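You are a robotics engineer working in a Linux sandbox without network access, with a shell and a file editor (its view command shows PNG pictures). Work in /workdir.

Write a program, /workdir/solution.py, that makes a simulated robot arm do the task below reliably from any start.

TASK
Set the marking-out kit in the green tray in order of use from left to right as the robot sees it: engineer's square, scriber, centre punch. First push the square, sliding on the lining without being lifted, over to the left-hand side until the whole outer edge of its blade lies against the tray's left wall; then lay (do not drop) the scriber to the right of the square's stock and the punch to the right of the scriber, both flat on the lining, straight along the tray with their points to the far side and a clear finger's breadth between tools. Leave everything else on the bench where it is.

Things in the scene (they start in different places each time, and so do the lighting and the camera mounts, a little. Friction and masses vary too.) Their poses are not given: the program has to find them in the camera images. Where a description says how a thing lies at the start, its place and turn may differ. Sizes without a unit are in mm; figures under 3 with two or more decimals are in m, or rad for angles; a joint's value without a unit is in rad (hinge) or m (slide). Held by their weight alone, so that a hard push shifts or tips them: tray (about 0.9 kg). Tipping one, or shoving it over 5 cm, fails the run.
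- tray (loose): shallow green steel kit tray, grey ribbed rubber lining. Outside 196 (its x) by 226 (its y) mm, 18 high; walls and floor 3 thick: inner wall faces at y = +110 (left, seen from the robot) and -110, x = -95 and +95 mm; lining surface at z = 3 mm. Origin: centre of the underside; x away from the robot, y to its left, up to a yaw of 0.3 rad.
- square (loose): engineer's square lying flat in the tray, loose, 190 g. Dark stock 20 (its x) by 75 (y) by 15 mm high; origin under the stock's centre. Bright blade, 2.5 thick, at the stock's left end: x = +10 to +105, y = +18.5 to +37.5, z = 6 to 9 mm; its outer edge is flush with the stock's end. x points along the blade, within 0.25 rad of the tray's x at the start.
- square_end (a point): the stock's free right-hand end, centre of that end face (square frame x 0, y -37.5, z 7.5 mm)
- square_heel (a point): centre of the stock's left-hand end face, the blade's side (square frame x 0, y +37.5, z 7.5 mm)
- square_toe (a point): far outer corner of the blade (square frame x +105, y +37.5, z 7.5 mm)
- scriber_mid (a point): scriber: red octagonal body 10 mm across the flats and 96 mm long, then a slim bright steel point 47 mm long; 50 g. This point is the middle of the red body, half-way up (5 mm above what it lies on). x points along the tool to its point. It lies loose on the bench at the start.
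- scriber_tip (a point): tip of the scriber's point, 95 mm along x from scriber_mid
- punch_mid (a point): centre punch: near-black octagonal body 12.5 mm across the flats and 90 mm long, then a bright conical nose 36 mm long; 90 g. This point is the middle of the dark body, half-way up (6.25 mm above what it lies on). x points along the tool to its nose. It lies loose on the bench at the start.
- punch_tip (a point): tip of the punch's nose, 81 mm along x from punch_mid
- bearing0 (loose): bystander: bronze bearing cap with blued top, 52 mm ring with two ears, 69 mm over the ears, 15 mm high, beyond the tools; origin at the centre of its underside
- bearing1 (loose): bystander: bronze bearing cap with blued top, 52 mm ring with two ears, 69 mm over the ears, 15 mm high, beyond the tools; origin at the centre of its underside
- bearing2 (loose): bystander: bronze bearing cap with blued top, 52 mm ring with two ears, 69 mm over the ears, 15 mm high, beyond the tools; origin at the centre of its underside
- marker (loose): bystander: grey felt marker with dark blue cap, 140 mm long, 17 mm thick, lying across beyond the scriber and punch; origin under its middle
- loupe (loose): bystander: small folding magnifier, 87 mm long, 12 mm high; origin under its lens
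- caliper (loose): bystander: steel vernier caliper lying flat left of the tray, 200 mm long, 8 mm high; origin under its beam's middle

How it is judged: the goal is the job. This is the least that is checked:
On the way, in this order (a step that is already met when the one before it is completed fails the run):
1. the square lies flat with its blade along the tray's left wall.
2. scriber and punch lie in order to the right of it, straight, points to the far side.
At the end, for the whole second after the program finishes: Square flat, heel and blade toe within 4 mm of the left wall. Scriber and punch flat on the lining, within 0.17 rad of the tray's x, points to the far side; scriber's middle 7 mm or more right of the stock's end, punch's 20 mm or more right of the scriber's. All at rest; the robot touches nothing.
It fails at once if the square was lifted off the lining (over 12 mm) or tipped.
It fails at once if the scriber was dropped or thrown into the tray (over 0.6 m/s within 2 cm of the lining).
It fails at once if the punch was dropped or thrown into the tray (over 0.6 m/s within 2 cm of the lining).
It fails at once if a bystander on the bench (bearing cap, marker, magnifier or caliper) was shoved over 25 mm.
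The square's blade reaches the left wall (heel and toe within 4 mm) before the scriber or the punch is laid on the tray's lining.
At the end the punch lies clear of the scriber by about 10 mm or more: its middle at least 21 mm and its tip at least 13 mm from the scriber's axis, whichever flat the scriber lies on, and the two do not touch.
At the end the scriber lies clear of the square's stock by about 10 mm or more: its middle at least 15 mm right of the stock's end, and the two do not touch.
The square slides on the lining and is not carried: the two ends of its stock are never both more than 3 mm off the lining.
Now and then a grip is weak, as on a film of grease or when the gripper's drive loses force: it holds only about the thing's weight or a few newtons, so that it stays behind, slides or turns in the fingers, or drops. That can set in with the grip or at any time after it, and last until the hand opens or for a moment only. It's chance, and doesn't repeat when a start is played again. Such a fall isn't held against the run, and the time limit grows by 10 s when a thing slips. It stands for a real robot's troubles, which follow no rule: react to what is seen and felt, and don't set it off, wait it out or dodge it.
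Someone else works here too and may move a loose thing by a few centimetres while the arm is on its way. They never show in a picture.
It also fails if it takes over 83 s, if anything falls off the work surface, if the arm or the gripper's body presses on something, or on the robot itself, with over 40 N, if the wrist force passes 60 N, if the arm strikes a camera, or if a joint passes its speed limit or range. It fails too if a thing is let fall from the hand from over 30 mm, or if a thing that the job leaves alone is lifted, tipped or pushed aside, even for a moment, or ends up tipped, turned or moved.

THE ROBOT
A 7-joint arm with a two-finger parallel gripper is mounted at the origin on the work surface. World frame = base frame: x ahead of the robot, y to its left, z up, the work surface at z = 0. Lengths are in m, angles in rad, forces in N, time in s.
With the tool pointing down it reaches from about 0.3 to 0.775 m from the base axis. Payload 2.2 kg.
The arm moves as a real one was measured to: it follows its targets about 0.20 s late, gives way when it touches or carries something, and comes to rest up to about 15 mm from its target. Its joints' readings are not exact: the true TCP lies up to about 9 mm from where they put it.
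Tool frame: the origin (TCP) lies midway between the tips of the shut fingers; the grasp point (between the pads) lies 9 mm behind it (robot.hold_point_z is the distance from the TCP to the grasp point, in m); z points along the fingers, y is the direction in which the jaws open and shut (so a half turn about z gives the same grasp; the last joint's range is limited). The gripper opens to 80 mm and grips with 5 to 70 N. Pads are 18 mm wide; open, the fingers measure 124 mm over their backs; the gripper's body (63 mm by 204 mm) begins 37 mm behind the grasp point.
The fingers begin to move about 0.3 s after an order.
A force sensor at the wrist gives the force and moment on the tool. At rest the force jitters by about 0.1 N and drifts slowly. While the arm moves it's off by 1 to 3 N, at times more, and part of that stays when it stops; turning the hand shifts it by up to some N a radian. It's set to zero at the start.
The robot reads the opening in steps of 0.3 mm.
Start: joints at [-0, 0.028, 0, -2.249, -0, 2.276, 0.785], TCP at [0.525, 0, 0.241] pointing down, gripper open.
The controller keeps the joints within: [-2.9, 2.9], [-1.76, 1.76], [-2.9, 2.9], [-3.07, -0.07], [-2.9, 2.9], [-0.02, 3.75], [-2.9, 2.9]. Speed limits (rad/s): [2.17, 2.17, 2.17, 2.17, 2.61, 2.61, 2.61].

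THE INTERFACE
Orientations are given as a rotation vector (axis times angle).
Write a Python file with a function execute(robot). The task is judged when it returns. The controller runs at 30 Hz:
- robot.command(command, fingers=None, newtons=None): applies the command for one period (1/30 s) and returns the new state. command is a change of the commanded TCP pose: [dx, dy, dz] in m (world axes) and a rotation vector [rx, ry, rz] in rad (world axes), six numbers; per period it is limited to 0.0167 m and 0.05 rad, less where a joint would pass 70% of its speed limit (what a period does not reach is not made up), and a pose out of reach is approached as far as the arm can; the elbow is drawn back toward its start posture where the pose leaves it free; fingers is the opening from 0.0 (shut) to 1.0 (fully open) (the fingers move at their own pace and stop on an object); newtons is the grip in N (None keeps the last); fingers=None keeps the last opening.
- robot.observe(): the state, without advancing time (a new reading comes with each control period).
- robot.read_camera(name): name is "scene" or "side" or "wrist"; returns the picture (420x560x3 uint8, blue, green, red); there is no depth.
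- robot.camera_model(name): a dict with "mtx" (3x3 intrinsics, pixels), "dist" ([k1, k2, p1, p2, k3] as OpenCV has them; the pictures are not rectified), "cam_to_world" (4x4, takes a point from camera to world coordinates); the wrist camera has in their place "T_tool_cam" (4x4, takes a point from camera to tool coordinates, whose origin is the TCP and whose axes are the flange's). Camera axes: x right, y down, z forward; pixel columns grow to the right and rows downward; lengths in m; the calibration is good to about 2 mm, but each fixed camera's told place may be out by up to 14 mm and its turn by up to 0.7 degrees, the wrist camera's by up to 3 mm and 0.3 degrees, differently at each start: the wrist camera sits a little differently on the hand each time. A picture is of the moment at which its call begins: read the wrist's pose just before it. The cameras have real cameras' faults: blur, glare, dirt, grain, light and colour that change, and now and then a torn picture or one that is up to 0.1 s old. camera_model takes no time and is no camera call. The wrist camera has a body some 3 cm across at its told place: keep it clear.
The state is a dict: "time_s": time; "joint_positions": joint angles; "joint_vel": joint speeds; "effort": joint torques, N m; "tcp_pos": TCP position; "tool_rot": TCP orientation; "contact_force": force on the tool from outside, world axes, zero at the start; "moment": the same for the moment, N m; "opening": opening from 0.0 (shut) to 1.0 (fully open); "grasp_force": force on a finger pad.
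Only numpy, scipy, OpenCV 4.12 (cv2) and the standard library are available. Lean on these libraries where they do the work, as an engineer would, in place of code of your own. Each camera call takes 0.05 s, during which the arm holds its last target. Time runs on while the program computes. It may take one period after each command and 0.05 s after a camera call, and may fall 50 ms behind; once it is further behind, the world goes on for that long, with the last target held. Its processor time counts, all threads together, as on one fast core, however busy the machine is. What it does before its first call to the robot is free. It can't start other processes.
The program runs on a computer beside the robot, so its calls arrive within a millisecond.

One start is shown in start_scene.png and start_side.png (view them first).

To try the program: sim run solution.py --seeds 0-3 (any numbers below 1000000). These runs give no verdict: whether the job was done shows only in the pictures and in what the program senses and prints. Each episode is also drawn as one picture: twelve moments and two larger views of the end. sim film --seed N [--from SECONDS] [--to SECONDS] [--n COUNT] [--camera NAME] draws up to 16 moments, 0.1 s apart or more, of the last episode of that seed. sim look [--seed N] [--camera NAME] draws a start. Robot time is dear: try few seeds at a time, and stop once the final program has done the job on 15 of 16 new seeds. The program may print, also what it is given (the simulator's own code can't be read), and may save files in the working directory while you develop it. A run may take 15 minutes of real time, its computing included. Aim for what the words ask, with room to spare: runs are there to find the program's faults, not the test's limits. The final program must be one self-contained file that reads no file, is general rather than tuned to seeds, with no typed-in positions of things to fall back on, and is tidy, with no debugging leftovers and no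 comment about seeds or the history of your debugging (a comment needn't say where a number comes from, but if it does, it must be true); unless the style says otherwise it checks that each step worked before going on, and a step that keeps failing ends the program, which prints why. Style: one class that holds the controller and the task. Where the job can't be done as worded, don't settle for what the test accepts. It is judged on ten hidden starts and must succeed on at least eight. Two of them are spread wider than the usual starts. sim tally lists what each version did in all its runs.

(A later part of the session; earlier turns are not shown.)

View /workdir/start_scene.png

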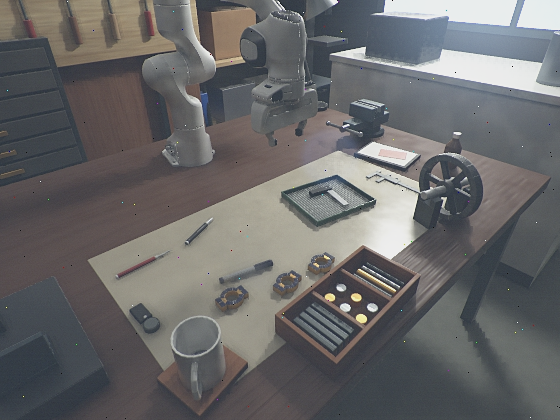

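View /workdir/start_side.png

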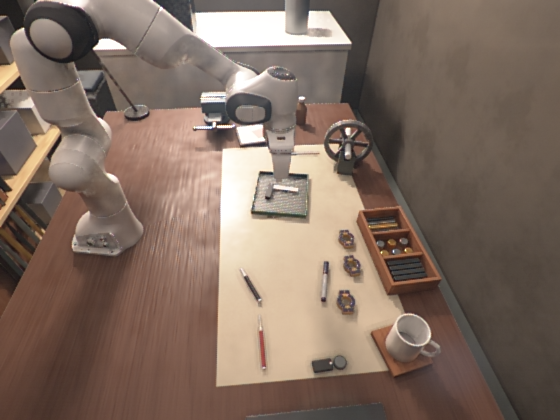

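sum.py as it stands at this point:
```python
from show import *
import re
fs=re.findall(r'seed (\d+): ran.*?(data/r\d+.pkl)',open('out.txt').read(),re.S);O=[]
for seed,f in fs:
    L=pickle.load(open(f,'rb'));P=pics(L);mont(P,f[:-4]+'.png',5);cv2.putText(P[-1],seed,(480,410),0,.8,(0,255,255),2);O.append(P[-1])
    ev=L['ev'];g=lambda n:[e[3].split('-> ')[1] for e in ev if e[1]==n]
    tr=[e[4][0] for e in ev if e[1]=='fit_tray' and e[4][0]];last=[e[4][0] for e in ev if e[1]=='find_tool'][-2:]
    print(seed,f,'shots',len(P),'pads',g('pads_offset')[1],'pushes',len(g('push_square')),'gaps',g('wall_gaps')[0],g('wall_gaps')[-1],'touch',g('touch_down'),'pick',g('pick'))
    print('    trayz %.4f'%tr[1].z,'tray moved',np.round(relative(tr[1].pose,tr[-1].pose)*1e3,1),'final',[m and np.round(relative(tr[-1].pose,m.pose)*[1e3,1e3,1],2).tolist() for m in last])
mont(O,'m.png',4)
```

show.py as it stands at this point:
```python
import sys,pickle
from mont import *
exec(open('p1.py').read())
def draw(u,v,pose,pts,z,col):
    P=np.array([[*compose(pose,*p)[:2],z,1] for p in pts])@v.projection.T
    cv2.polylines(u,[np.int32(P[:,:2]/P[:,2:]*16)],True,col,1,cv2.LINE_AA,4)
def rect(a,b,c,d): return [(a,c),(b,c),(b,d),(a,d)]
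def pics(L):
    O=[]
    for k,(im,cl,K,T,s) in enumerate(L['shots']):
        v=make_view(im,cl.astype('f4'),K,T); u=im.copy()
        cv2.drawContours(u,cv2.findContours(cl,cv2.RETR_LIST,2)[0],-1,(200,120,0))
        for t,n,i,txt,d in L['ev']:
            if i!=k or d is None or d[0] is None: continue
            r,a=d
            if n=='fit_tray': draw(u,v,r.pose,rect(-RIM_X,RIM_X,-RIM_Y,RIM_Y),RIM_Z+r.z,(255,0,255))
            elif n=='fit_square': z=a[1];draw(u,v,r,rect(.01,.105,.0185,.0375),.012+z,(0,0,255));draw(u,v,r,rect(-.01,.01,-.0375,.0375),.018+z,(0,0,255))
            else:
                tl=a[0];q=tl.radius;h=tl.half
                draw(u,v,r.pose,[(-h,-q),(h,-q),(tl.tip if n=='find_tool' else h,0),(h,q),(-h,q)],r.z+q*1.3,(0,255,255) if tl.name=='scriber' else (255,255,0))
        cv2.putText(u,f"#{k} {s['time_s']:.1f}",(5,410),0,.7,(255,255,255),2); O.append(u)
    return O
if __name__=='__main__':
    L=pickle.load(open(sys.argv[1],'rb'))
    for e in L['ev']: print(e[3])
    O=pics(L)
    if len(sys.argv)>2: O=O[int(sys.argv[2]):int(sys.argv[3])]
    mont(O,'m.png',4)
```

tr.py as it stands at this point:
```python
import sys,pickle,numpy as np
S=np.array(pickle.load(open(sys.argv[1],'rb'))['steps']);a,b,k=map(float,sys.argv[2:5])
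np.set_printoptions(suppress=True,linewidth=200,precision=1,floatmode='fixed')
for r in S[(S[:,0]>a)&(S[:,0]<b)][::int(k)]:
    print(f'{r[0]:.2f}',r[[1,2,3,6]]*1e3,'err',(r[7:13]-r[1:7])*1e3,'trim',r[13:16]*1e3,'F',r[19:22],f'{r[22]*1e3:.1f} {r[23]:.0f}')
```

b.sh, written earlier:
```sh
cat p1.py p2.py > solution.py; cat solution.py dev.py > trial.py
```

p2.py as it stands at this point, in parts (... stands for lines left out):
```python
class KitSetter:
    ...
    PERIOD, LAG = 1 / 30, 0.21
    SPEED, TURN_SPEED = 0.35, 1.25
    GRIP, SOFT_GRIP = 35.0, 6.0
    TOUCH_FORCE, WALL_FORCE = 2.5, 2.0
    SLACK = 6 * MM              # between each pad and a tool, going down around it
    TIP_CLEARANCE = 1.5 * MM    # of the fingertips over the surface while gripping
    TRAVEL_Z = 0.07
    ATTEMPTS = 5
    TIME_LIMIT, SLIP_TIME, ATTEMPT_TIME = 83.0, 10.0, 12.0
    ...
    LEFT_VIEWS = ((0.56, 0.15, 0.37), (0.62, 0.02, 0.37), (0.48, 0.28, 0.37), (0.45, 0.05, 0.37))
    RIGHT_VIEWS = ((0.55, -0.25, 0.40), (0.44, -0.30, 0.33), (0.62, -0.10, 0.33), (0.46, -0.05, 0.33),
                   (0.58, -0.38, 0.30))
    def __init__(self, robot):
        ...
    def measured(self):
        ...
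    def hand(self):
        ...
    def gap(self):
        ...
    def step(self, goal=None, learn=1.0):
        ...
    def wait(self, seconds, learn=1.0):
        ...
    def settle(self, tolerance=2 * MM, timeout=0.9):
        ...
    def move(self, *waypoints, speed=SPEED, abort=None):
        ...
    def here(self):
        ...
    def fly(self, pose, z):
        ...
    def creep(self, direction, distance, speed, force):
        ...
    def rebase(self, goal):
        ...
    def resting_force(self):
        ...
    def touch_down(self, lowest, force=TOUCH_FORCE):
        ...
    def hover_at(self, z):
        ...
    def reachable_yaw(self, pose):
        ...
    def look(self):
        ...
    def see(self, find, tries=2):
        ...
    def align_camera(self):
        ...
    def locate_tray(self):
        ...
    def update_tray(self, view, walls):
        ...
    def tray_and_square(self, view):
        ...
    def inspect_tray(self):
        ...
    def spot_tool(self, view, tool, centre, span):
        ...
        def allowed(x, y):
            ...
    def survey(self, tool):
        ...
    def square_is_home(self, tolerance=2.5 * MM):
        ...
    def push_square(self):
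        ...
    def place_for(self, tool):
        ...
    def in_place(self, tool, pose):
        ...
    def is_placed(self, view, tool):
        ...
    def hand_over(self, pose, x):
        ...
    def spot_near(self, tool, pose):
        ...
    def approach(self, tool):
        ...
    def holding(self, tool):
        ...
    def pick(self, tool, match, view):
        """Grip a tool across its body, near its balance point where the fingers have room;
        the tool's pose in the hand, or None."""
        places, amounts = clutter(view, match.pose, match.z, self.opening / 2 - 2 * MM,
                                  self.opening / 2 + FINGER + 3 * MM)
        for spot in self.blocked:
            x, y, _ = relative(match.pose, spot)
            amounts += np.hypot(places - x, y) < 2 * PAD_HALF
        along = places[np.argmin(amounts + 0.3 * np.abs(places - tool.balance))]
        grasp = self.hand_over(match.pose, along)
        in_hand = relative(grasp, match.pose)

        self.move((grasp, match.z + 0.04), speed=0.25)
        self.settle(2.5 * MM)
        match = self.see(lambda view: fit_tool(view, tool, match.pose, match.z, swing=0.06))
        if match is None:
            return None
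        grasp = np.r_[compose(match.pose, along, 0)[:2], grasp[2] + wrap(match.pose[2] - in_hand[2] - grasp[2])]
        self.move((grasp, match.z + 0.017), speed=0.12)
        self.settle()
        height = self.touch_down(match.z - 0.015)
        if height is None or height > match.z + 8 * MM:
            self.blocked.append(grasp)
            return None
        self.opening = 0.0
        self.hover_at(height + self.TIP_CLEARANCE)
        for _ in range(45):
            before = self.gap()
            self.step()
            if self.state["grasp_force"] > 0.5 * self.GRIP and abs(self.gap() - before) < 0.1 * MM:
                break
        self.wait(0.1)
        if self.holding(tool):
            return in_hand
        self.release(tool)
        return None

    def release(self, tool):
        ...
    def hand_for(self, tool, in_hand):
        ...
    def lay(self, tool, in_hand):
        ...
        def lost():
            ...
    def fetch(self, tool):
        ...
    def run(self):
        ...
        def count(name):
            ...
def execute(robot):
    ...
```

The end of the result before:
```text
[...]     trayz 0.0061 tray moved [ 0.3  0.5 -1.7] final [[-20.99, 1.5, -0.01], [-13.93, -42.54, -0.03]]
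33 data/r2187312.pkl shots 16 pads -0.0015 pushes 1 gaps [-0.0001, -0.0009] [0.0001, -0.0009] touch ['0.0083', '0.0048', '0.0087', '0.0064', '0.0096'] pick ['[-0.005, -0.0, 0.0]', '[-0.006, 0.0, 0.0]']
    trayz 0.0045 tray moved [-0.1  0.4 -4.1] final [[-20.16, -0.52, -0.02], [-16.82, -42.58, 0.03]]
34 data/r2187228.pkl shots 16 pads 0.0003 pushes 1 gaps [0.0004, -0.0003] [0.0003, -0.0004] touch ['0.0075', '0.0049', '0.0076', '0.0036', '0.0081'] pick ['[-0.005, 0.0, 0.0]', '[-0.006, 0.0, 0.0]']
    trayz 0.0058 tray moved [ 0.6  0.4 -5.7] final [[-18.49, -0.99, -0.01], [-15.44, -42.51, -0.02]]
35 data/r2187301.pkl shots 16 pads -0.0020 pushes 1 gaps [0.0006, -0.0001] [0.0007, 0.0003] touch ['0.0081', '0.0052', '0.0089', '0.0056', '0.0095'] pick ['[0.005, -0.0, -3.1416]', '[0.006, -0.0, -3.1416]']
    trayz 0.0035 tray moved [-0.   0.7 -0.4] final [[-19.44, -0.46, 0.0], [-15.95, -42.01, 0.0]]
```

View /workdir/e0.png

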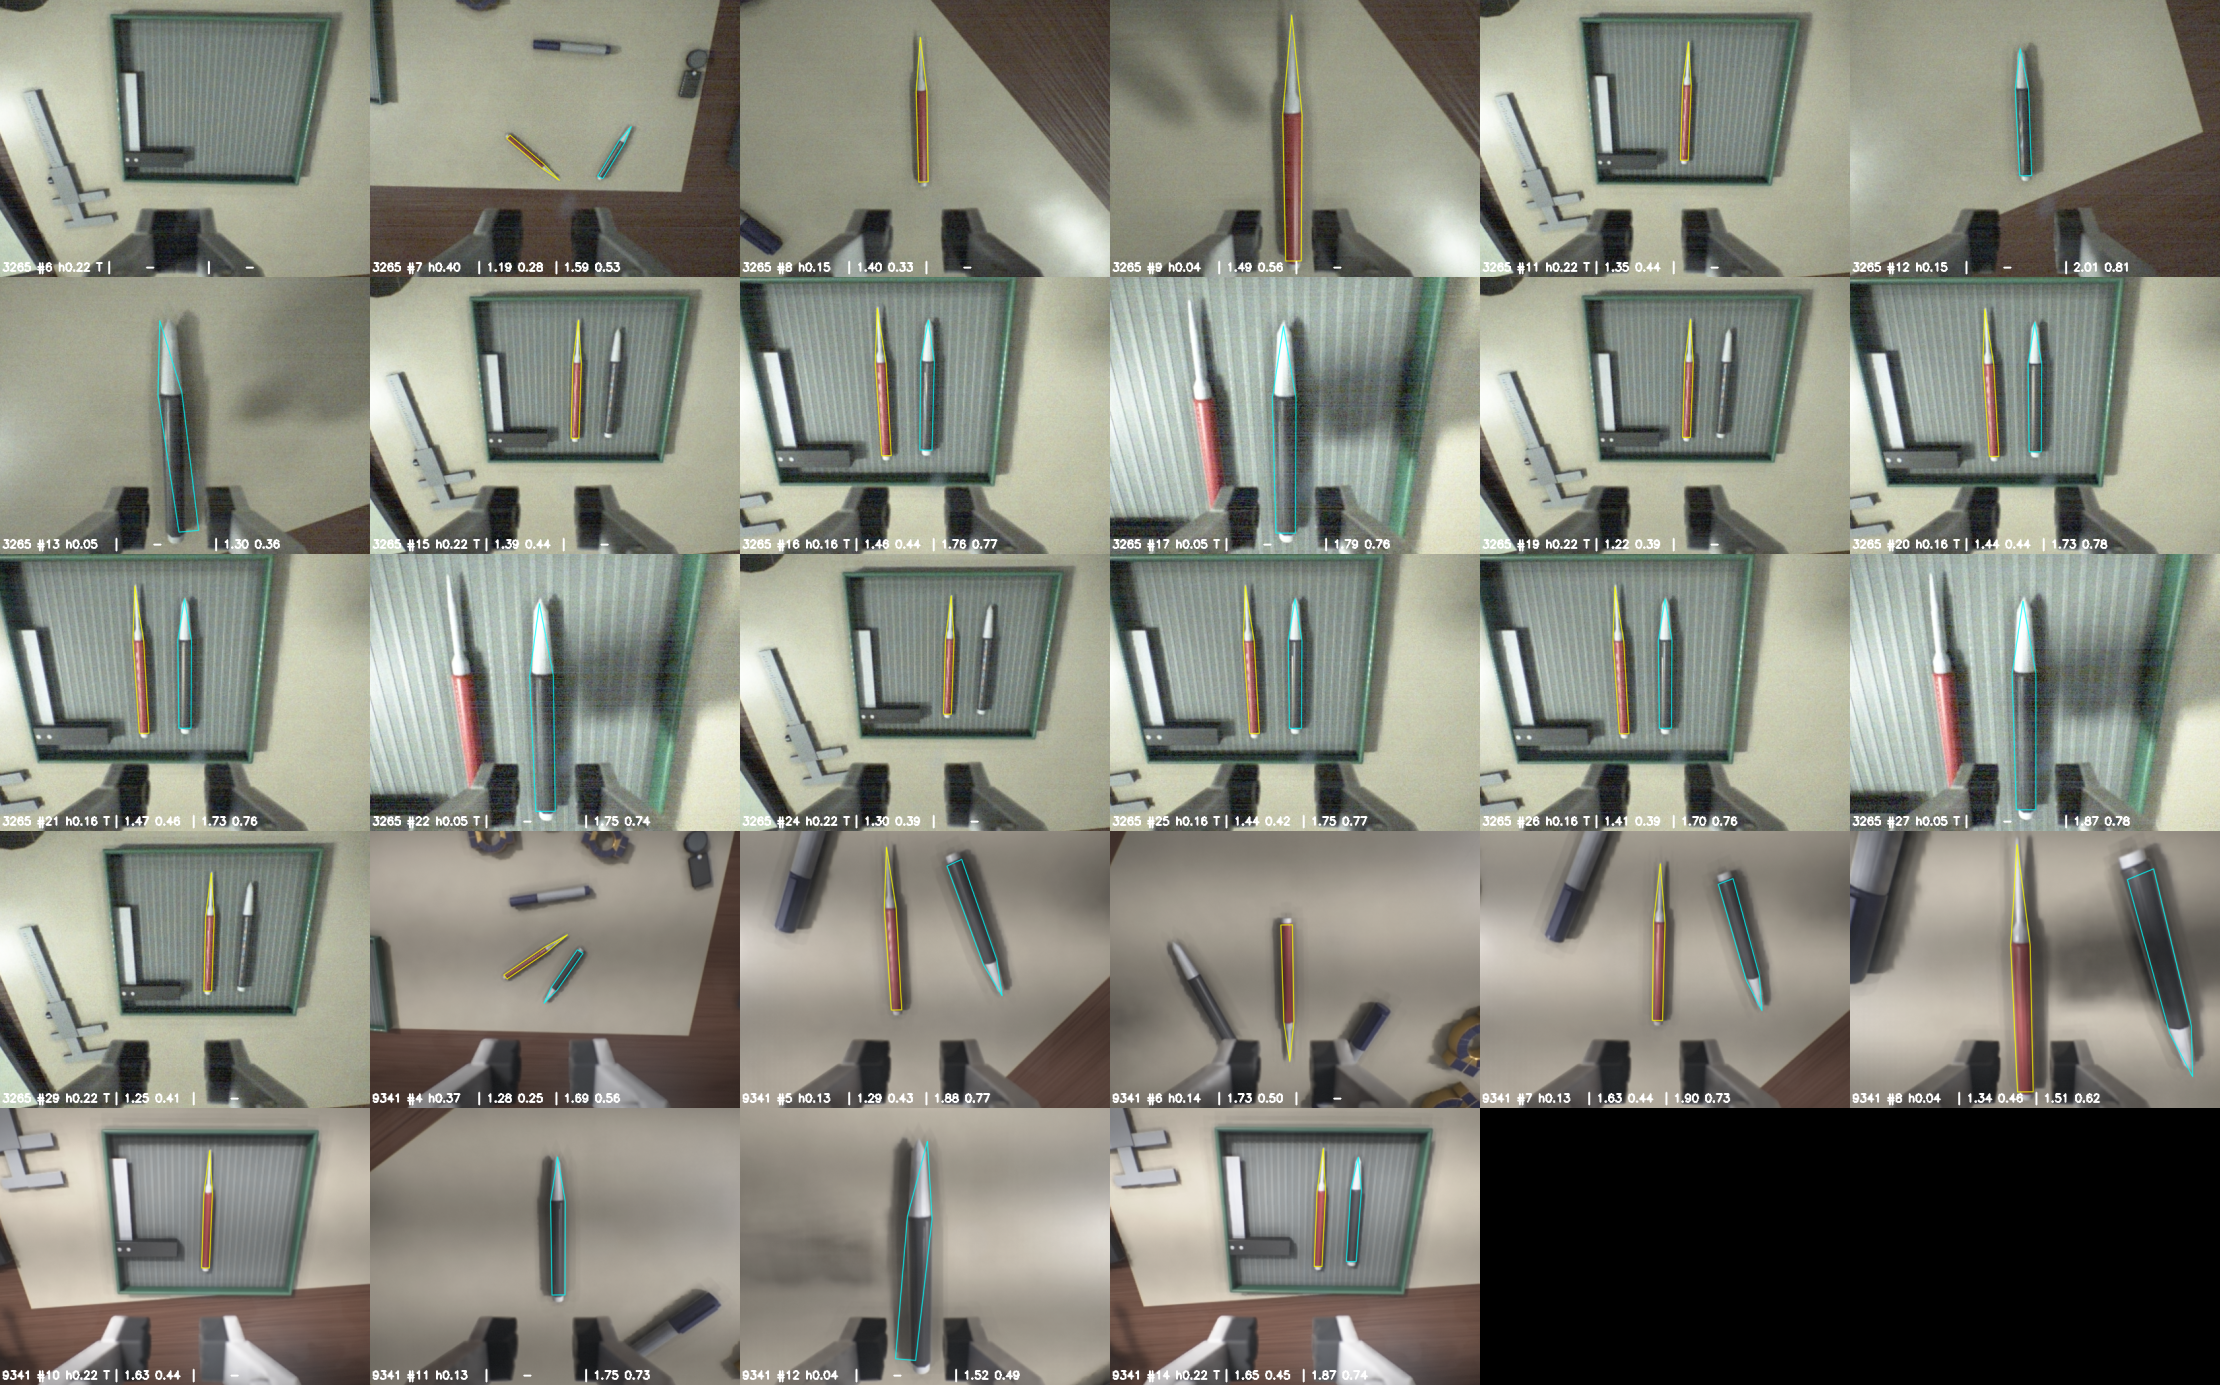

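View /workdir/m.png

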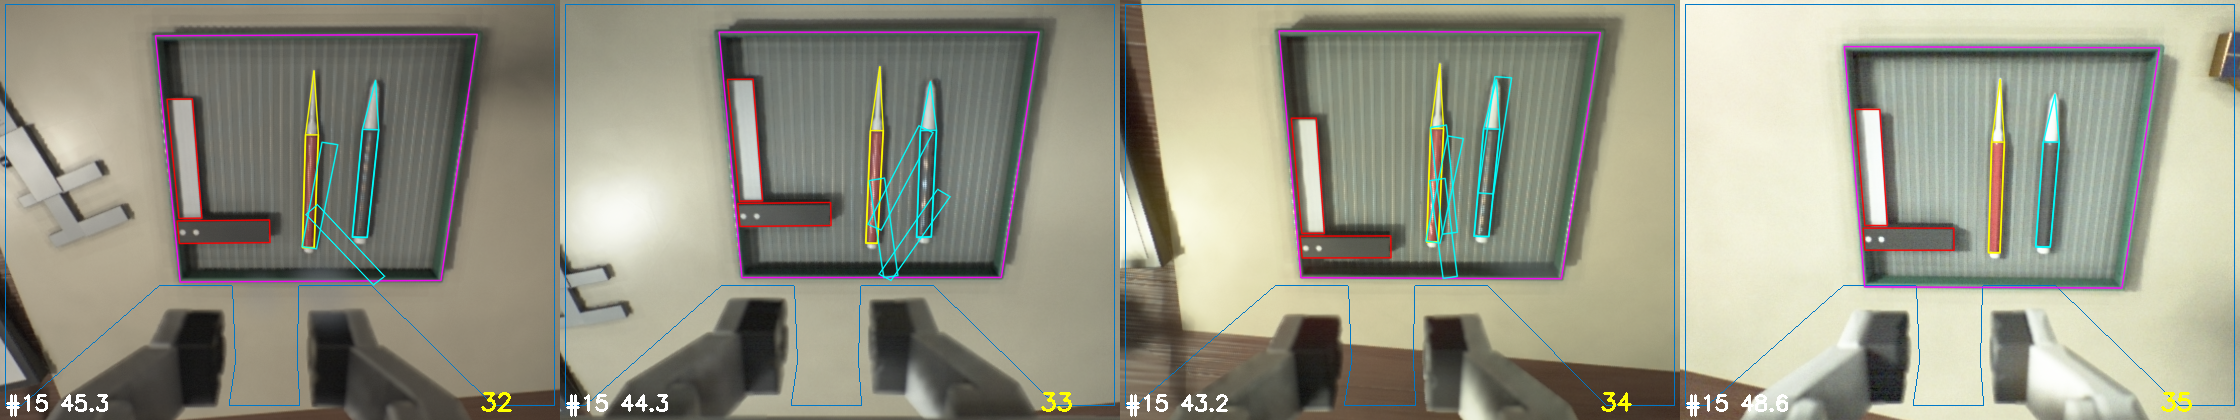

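```bash
cd /workdir; sed -i 's/match.z, swing=0.06)/match.z, swing=0.0)/' p2.py
cat > inj.py <<'E'

# forced drop (development only)
_I=dict(on=False,n=0,done=False)
_lay=KitSetter.lay
def _lay2(self,tool,ih):
    _I['on']=tool.name==WHO and not _I['done']
    try: return _lay(self,tool,ih)
    finally: _I['on']=False
KitSetter.lay=_lay2
_st2=KitSetter.step
def _step2(self,*a,**k):
    if _I['on'] and not _I['done'] and relative(self.tray.pose,self.here())[1]>WHERE: _I['n']=6;_I['done']=True;print('forced drop at',self.state['time_s'])
    o=self.opening
    if _I['n']>0: _I['n']-=1;self.opening=0.02
    _st2(self,*a,**k);self.opening=o
KitSetter.step=_step2
E
sh b.sh; : > out.txt
run(){ (cat trial.py; echo "WHO='$2';WHERE=$3"; cat inj.py) > inj_$1.py; sim run inj_$1.py --seeds $1 >> out.txt; }
run 36 punch -0.14; run 37 scriber -0.19; grep -v drawn out.txt; python3 sum.py
```

```text
seed 36: ran (52.73 s, 0.72 s of it while the program computed)
  peaks (forces smoothed over 0.04 s; joint_speed as a share of its limit): {'wrist_N': 7.33, 'joint_speed': 0.48}
  printed:
    forced drop at 37.3583
    The punch slipped from the fingers.
    The kit is set out.
    data/r2189102.pkl
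1 run
seed 37: ran (64.68 s, 0.91 s of it while the program computed)
  peaks (forces smoothed over 0.04 s; joint_speed as a share of its limit): {'wrist_N': 10.57, 'joint_speed': 0.44}
  printed:
    forced drop at 26.4667
    The scriber slipped from the fingers.
    The punch slipped from the fingers.
    The kit is set out.
    data/r2190845.pkl
1 run
36 data/r2189102.pkl shots 20 pads -0.0025 pushes 1 gaps [0.0007, -0.0003] [0.0007, -0.0002] touch ['0.0074', '0.0051', '0.0084', '0.0057', '0.0079', '0.0088'] pick ['[0.005, 0.0, -3.1416]', '[-0.006, -0.0, 0.0]', '[-0.006, -0.0, 0.0]']
    trayz 0.0027 tray moved [ 0.7  0.5 -6.1] final [[-21.09, -0.23, 0.01], [-15.9, -42.72, -0.0]]
37 data/r2190845.pkl shots 24 pads -0.0003 pushes 1 gaps [0.0014, 0.0011] [0.0002, -0.0007] touch ['0.0082', '0.0052', '0.0052', '0.0095', '0.0043', '0.0044', '0.0093'] pick ['[-0.005, 0.0, 0.0]', '[-0.004, -0.0, 0.0]', '[-0.006, -0.0, 0.0]', '[-0.006, 0.0, 0.0]']
    trayz 0.0034 tray moved [ 0.5  0.4 -4.3] final [[-21.66, -2.06, -0.01], [-17.14, -43.48, -0.01]]
```

```bash
cd /workdir; python3 -c "
from show import *
A=pics(pickle.load(open('data/r2189102.pkl','rb')));B=pics(pickle.load(open('data/r2190845.pkl','rb')))
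mont(A[14:20]+B[8:24:1],'m.png',5)"; python3 show.py data/r2190845.pkl >ev.txt; grep -E 'pick|lay' ev.txt;python3 -c "
from show import *
A=pics(pickle.load(open('data/r2189102.pkl','rb')));B=pics(pickle.load(open('data/r2190845.pkl','rb')))
mont(A[14:20]+B[9:23],'m.png',5)"; t=$(grep 'pick punch' ev.txt | head -1 | awk '{print $1}'); python3 tr.py data/r2190845.pkl $(python3 -c "print($t-.5,$t+3)") 3
```

View /workdir/m.png

```text
 24.43 #11 pick scriber -> [-0.005, 0.0, 0.0]
 27.20 #11 lay scriber -> False
 34.54 #14 pick scriber -> [-0.004, -0.0, 0.0]
 39.33 #15 lay scriber -> True
 48.08 #18 pick punch -> [-0.006, -0.0, 0.0]
 48.55 #18 lay punch -> False
 55.71 #21 pick punch -> [-0.006, 0.0, 0.0]
 61.59 #22 lay punch -> True
47.58 [ 397.8 -300.9    5.8  785.4] err [ 0.3  0.1 -1.3  1.0 -2.2  1.7] trim [ 1.2 -2.7  1.1] F [ 0.1 -1.2  0.4] 24.4 0
47.68 [ 397.8 -300.9    5.8  785.4] err [ 0.7  0.1 -1.1 -1.4 -0.8  2.5] trim [ 1.2 -2.7  1.1] F [ 0.2 -0.9  0.1] 24.4 0
47.78 [ 397.8 -300.9    5.8  785.4] err [ 0.7  0.1 -1.2 -1.7 -0.6  1.3] trim [ 1.1 -2.7  1.3] F [-0.1 -1.0  0.0] 23.5 0
47.88 [ 397.8 -300.9    5.8  785.4] err [ 0.5 -0.1 -1.1 -1.7 -0.6  0.7] trim [ 1.0 -2.7  1.4] F [ 0.1 -1.2  0.4] 15.3 0
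47.98 [ 397.8 -300.9    5.8  785.4] err [ 0.3 -0.5 -1.1 -1.3 -1.0 -0.5] trim [ 0.9 -2.7  1.6] F [ 0.1 -1.0 -0.2] 11.9 35
48.08 [ 397.8 -300.9    5.8  785.4] err [ 0.2 -0.6 -1.1 -1.2 -1.0 -0.8] trim [ 0.9 -2.6  1.7] F [ 0.1 -1.3 -0.3] 11.9 35
48.18 [ 397.8 -300.9    7.6  785.4] err [ 0.2 -0.6 -2.8 -1.7 -0.8  0.9] trim [ 0.9 -2.5  1.9] F [ 0.0 -1.4 -0.3] 12.2 6
48.28 [ 397.8 -300.9   18.5  785.4] err [  0.5  -0.6 -13.5  -3.2  -0.1   3.0] trim [ 0.8 -2.5  2.0] F [-0.3 -0.9 -0.6] 12.2 6
48.38 [ 397.8 -300.8   40.5  785.3] err [  1.5  -1.2 -33.3  -6.0  -1.6   3.2] trim [ 0.8 -2.4  2.0] F [-0.2 -1.0 -1.3] 12.2 6
48.48 [ 399.9 -297.3   62.8  779.8] err [  1.4  -5.4 -47.5  -5.5  -1.4   9.1] trim [ 0.8 -2.4  2.0] F [-0.2 -1.0 -1.5] 8.5 0
48.58 [ 404.5 -289.3   72.0  767.8] err [  0.5 -14.5 -39.7  -4.1  -2.1  19.2] trim [ 0.8 -2.4  2.0] F [-0.3 -1.7 -0.8] 0.9 0
48.68 [ 404.5 -289.3   72.0  767.8] err [  5.8 -13.6 -18.4  -4.3  -8.4   8.5] trim [ 0.6 -2.3  2.1] F [ 0.1 -0.9  1.0] 0.3 0
48.78 [ 404.5 -289.3   72.1  767.8] err [  8.9 -10.4  -3.5  -7.3 -17.1   7.7] trim [-0.3 -1.2  2.9] F [ 0.6 -2.0  1.6] 0.3 0
48.88 [ 404.5 -289.3   77.3  767.8] err [  7.3  -5.6  -2.4  -6.7 -13.4   4.8] trim [-1.5 -0.0  3.0] F [ 0.2 -0.9  1.1] 0.3 0
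48.98 [ 404.5 -289.3   97.4  767.8] err [  4.7  -1.4 -20.9  -5.0  -7.8   2.7] trim [-2.1  0.4  2.9] F [-0.3 -0.9 -0.4] 0.3 0
49.08 [ 404.5 -289.3  129.7  767.8] err [  3.0   0.4 -49.4  -1.7  -1.2   2.3] trim [-2.1  0.4  2.9] F [-0.3 -0.9 -1.2] 1.5 0
49.18 [ 404.5 -289.3  164.4  767.8] err [  2.8   1.0 -70.2   2.2   4.3   3.2] trim [-2.1  0.4  2.9] F [-0.5 -1.1 -2.5] 9.8 0
49.28 [ 404.5 -289.3  198.9  767.8] err [  4.1   0.8 -78.0   5.1   7.0   4.2] trim [-2.1  0.4  2.9] F [-0.1 -0.9 -1.5] 19.2 0
49.38 [ 404.5 -289.3  228.3  767.8] err [  6.0   0.2 -71.4   5.8   5.6   4.9] trim [-2.1  0.4  2.9] F [ 0.4 -0.2 -0.4] 23.8 0
49.48 [ 404.5 -289.3  242.9  767.8] err [  7.6  -0.3 -47.0   5.7   2.7   5.4] trim [-2.1  0.4  2.9] F [ 0.3 -1.6  0.8] 24.4 0
49.58 [ 404.5 -289.3  245.2  767.8] err [  7.7  -0.1 -16.3   2.7  -4.3   5.0] trim [-2.2  0.4  2.9] F [ 0.9 -1.5  1.7] 24.4 0
49.68 [ 404.5 -289.3  245.2  767.8] err [  6.0   1.2   2.8  -0.8 -12.4   4.8] trim [-2.8  0.3  2.8] F [ 0.0 -0.7  1.8] 24.4 0
49.78 [ 404.5 -289.3  245.2  767.8] err [  3.7   1.7   8.6  -3.8 -14.9   3.9] trim [-3.5  0.1  2.0] F [ 0.0 -0.8  1.2] 24.4 0
49.88 [ 404.5 -289.3  245.2  767.8] err [ 1.1  1.9  6.0 -2.1 -8.8  1.7] trim [-3.9 -0.1  0.9] F [-0.2 -1.3  0.6] 24.4 0
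49.98 [ 404.5 -289.3  245.2  767.8] err [-1.0  2.2  1.6  2.0 -0.6  1.0] trim [-4.0 -0.4  0.3] F [-0.2 -1.1 -0.2] 24.4 0
50.08 [ 404.5 -289.3  245.2  767.8] err [-1.5  2.3 -1.3  5.0  4.5  0.8] trim [-3.8 -0.7  0.3] F [ 0.1 -1.0 -0.1] 24.4 0
50.31 [ 404.5 -289.5  244.5  767.8] err [-1.7  2.6 -1.9  6.5  6.8  0.8] trim [-3.6 -1.0  0.5] F [ 0.2 -1.0 -0.0] 24.4 0
50.41 [ 403.9 -291.4  235.3  768.6] err [-1.3  4.3  7.2  6.5  6.7 -0.5] trim [-3.3 -1.3  0.8] F [ 0.3 -1.0 -0.2] 24.4 0
50.51 [ 402.4 -296.7  210.7  770.7] err [-0.0  7.9 31.1  4.6  4.1 -5.7] trim [-3.2 -1.4  0.9] F [ 0.4 -1.0  0.7] 24.4 0
50.61 [ 400.5 -303.2  179.9  773.3] err [  1.3  11.2  54.2  -0.5  -2.0 -12.6] trim [-3.2 -1.4  0.9] F [ 0.4 -0.8  2.5] 24.4 0
50.71 [ 399.3 -307.4  160.4  775.0] err [  0.5  10.7  54.0  -5.4  -5.9 -14.0] trim [-3.2 -1.4  0.9] F [-0.1 -0.9  0.8] 24.4 0
50.81 [ 399.0 -308.5  155.3  775.4] err [ -2.6   6.7  32.0  -6.0  -2.1 -12.6] trim [-3.2 -1.4  0.9] F [-0.1 -1.1  0.1] 24.4 0
50.91 [ 399.0 -308.5  155.2  775.4] err [ -5.4   3.0   8.9  -2.3   7.2 -11.7] trim [-3.0 -1.6  0.7] F [-0.3 -1.5 -1.4] 24.4 0
51.01 [ 399.0 -308.5  155.2  775.4] err [ -6.4   2.0  -3.9   3.0  16.7 -10.6] trim [-2.2 -1.9  0.5] F [-0.3 -0.8 -1.4] 24.4 0
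```

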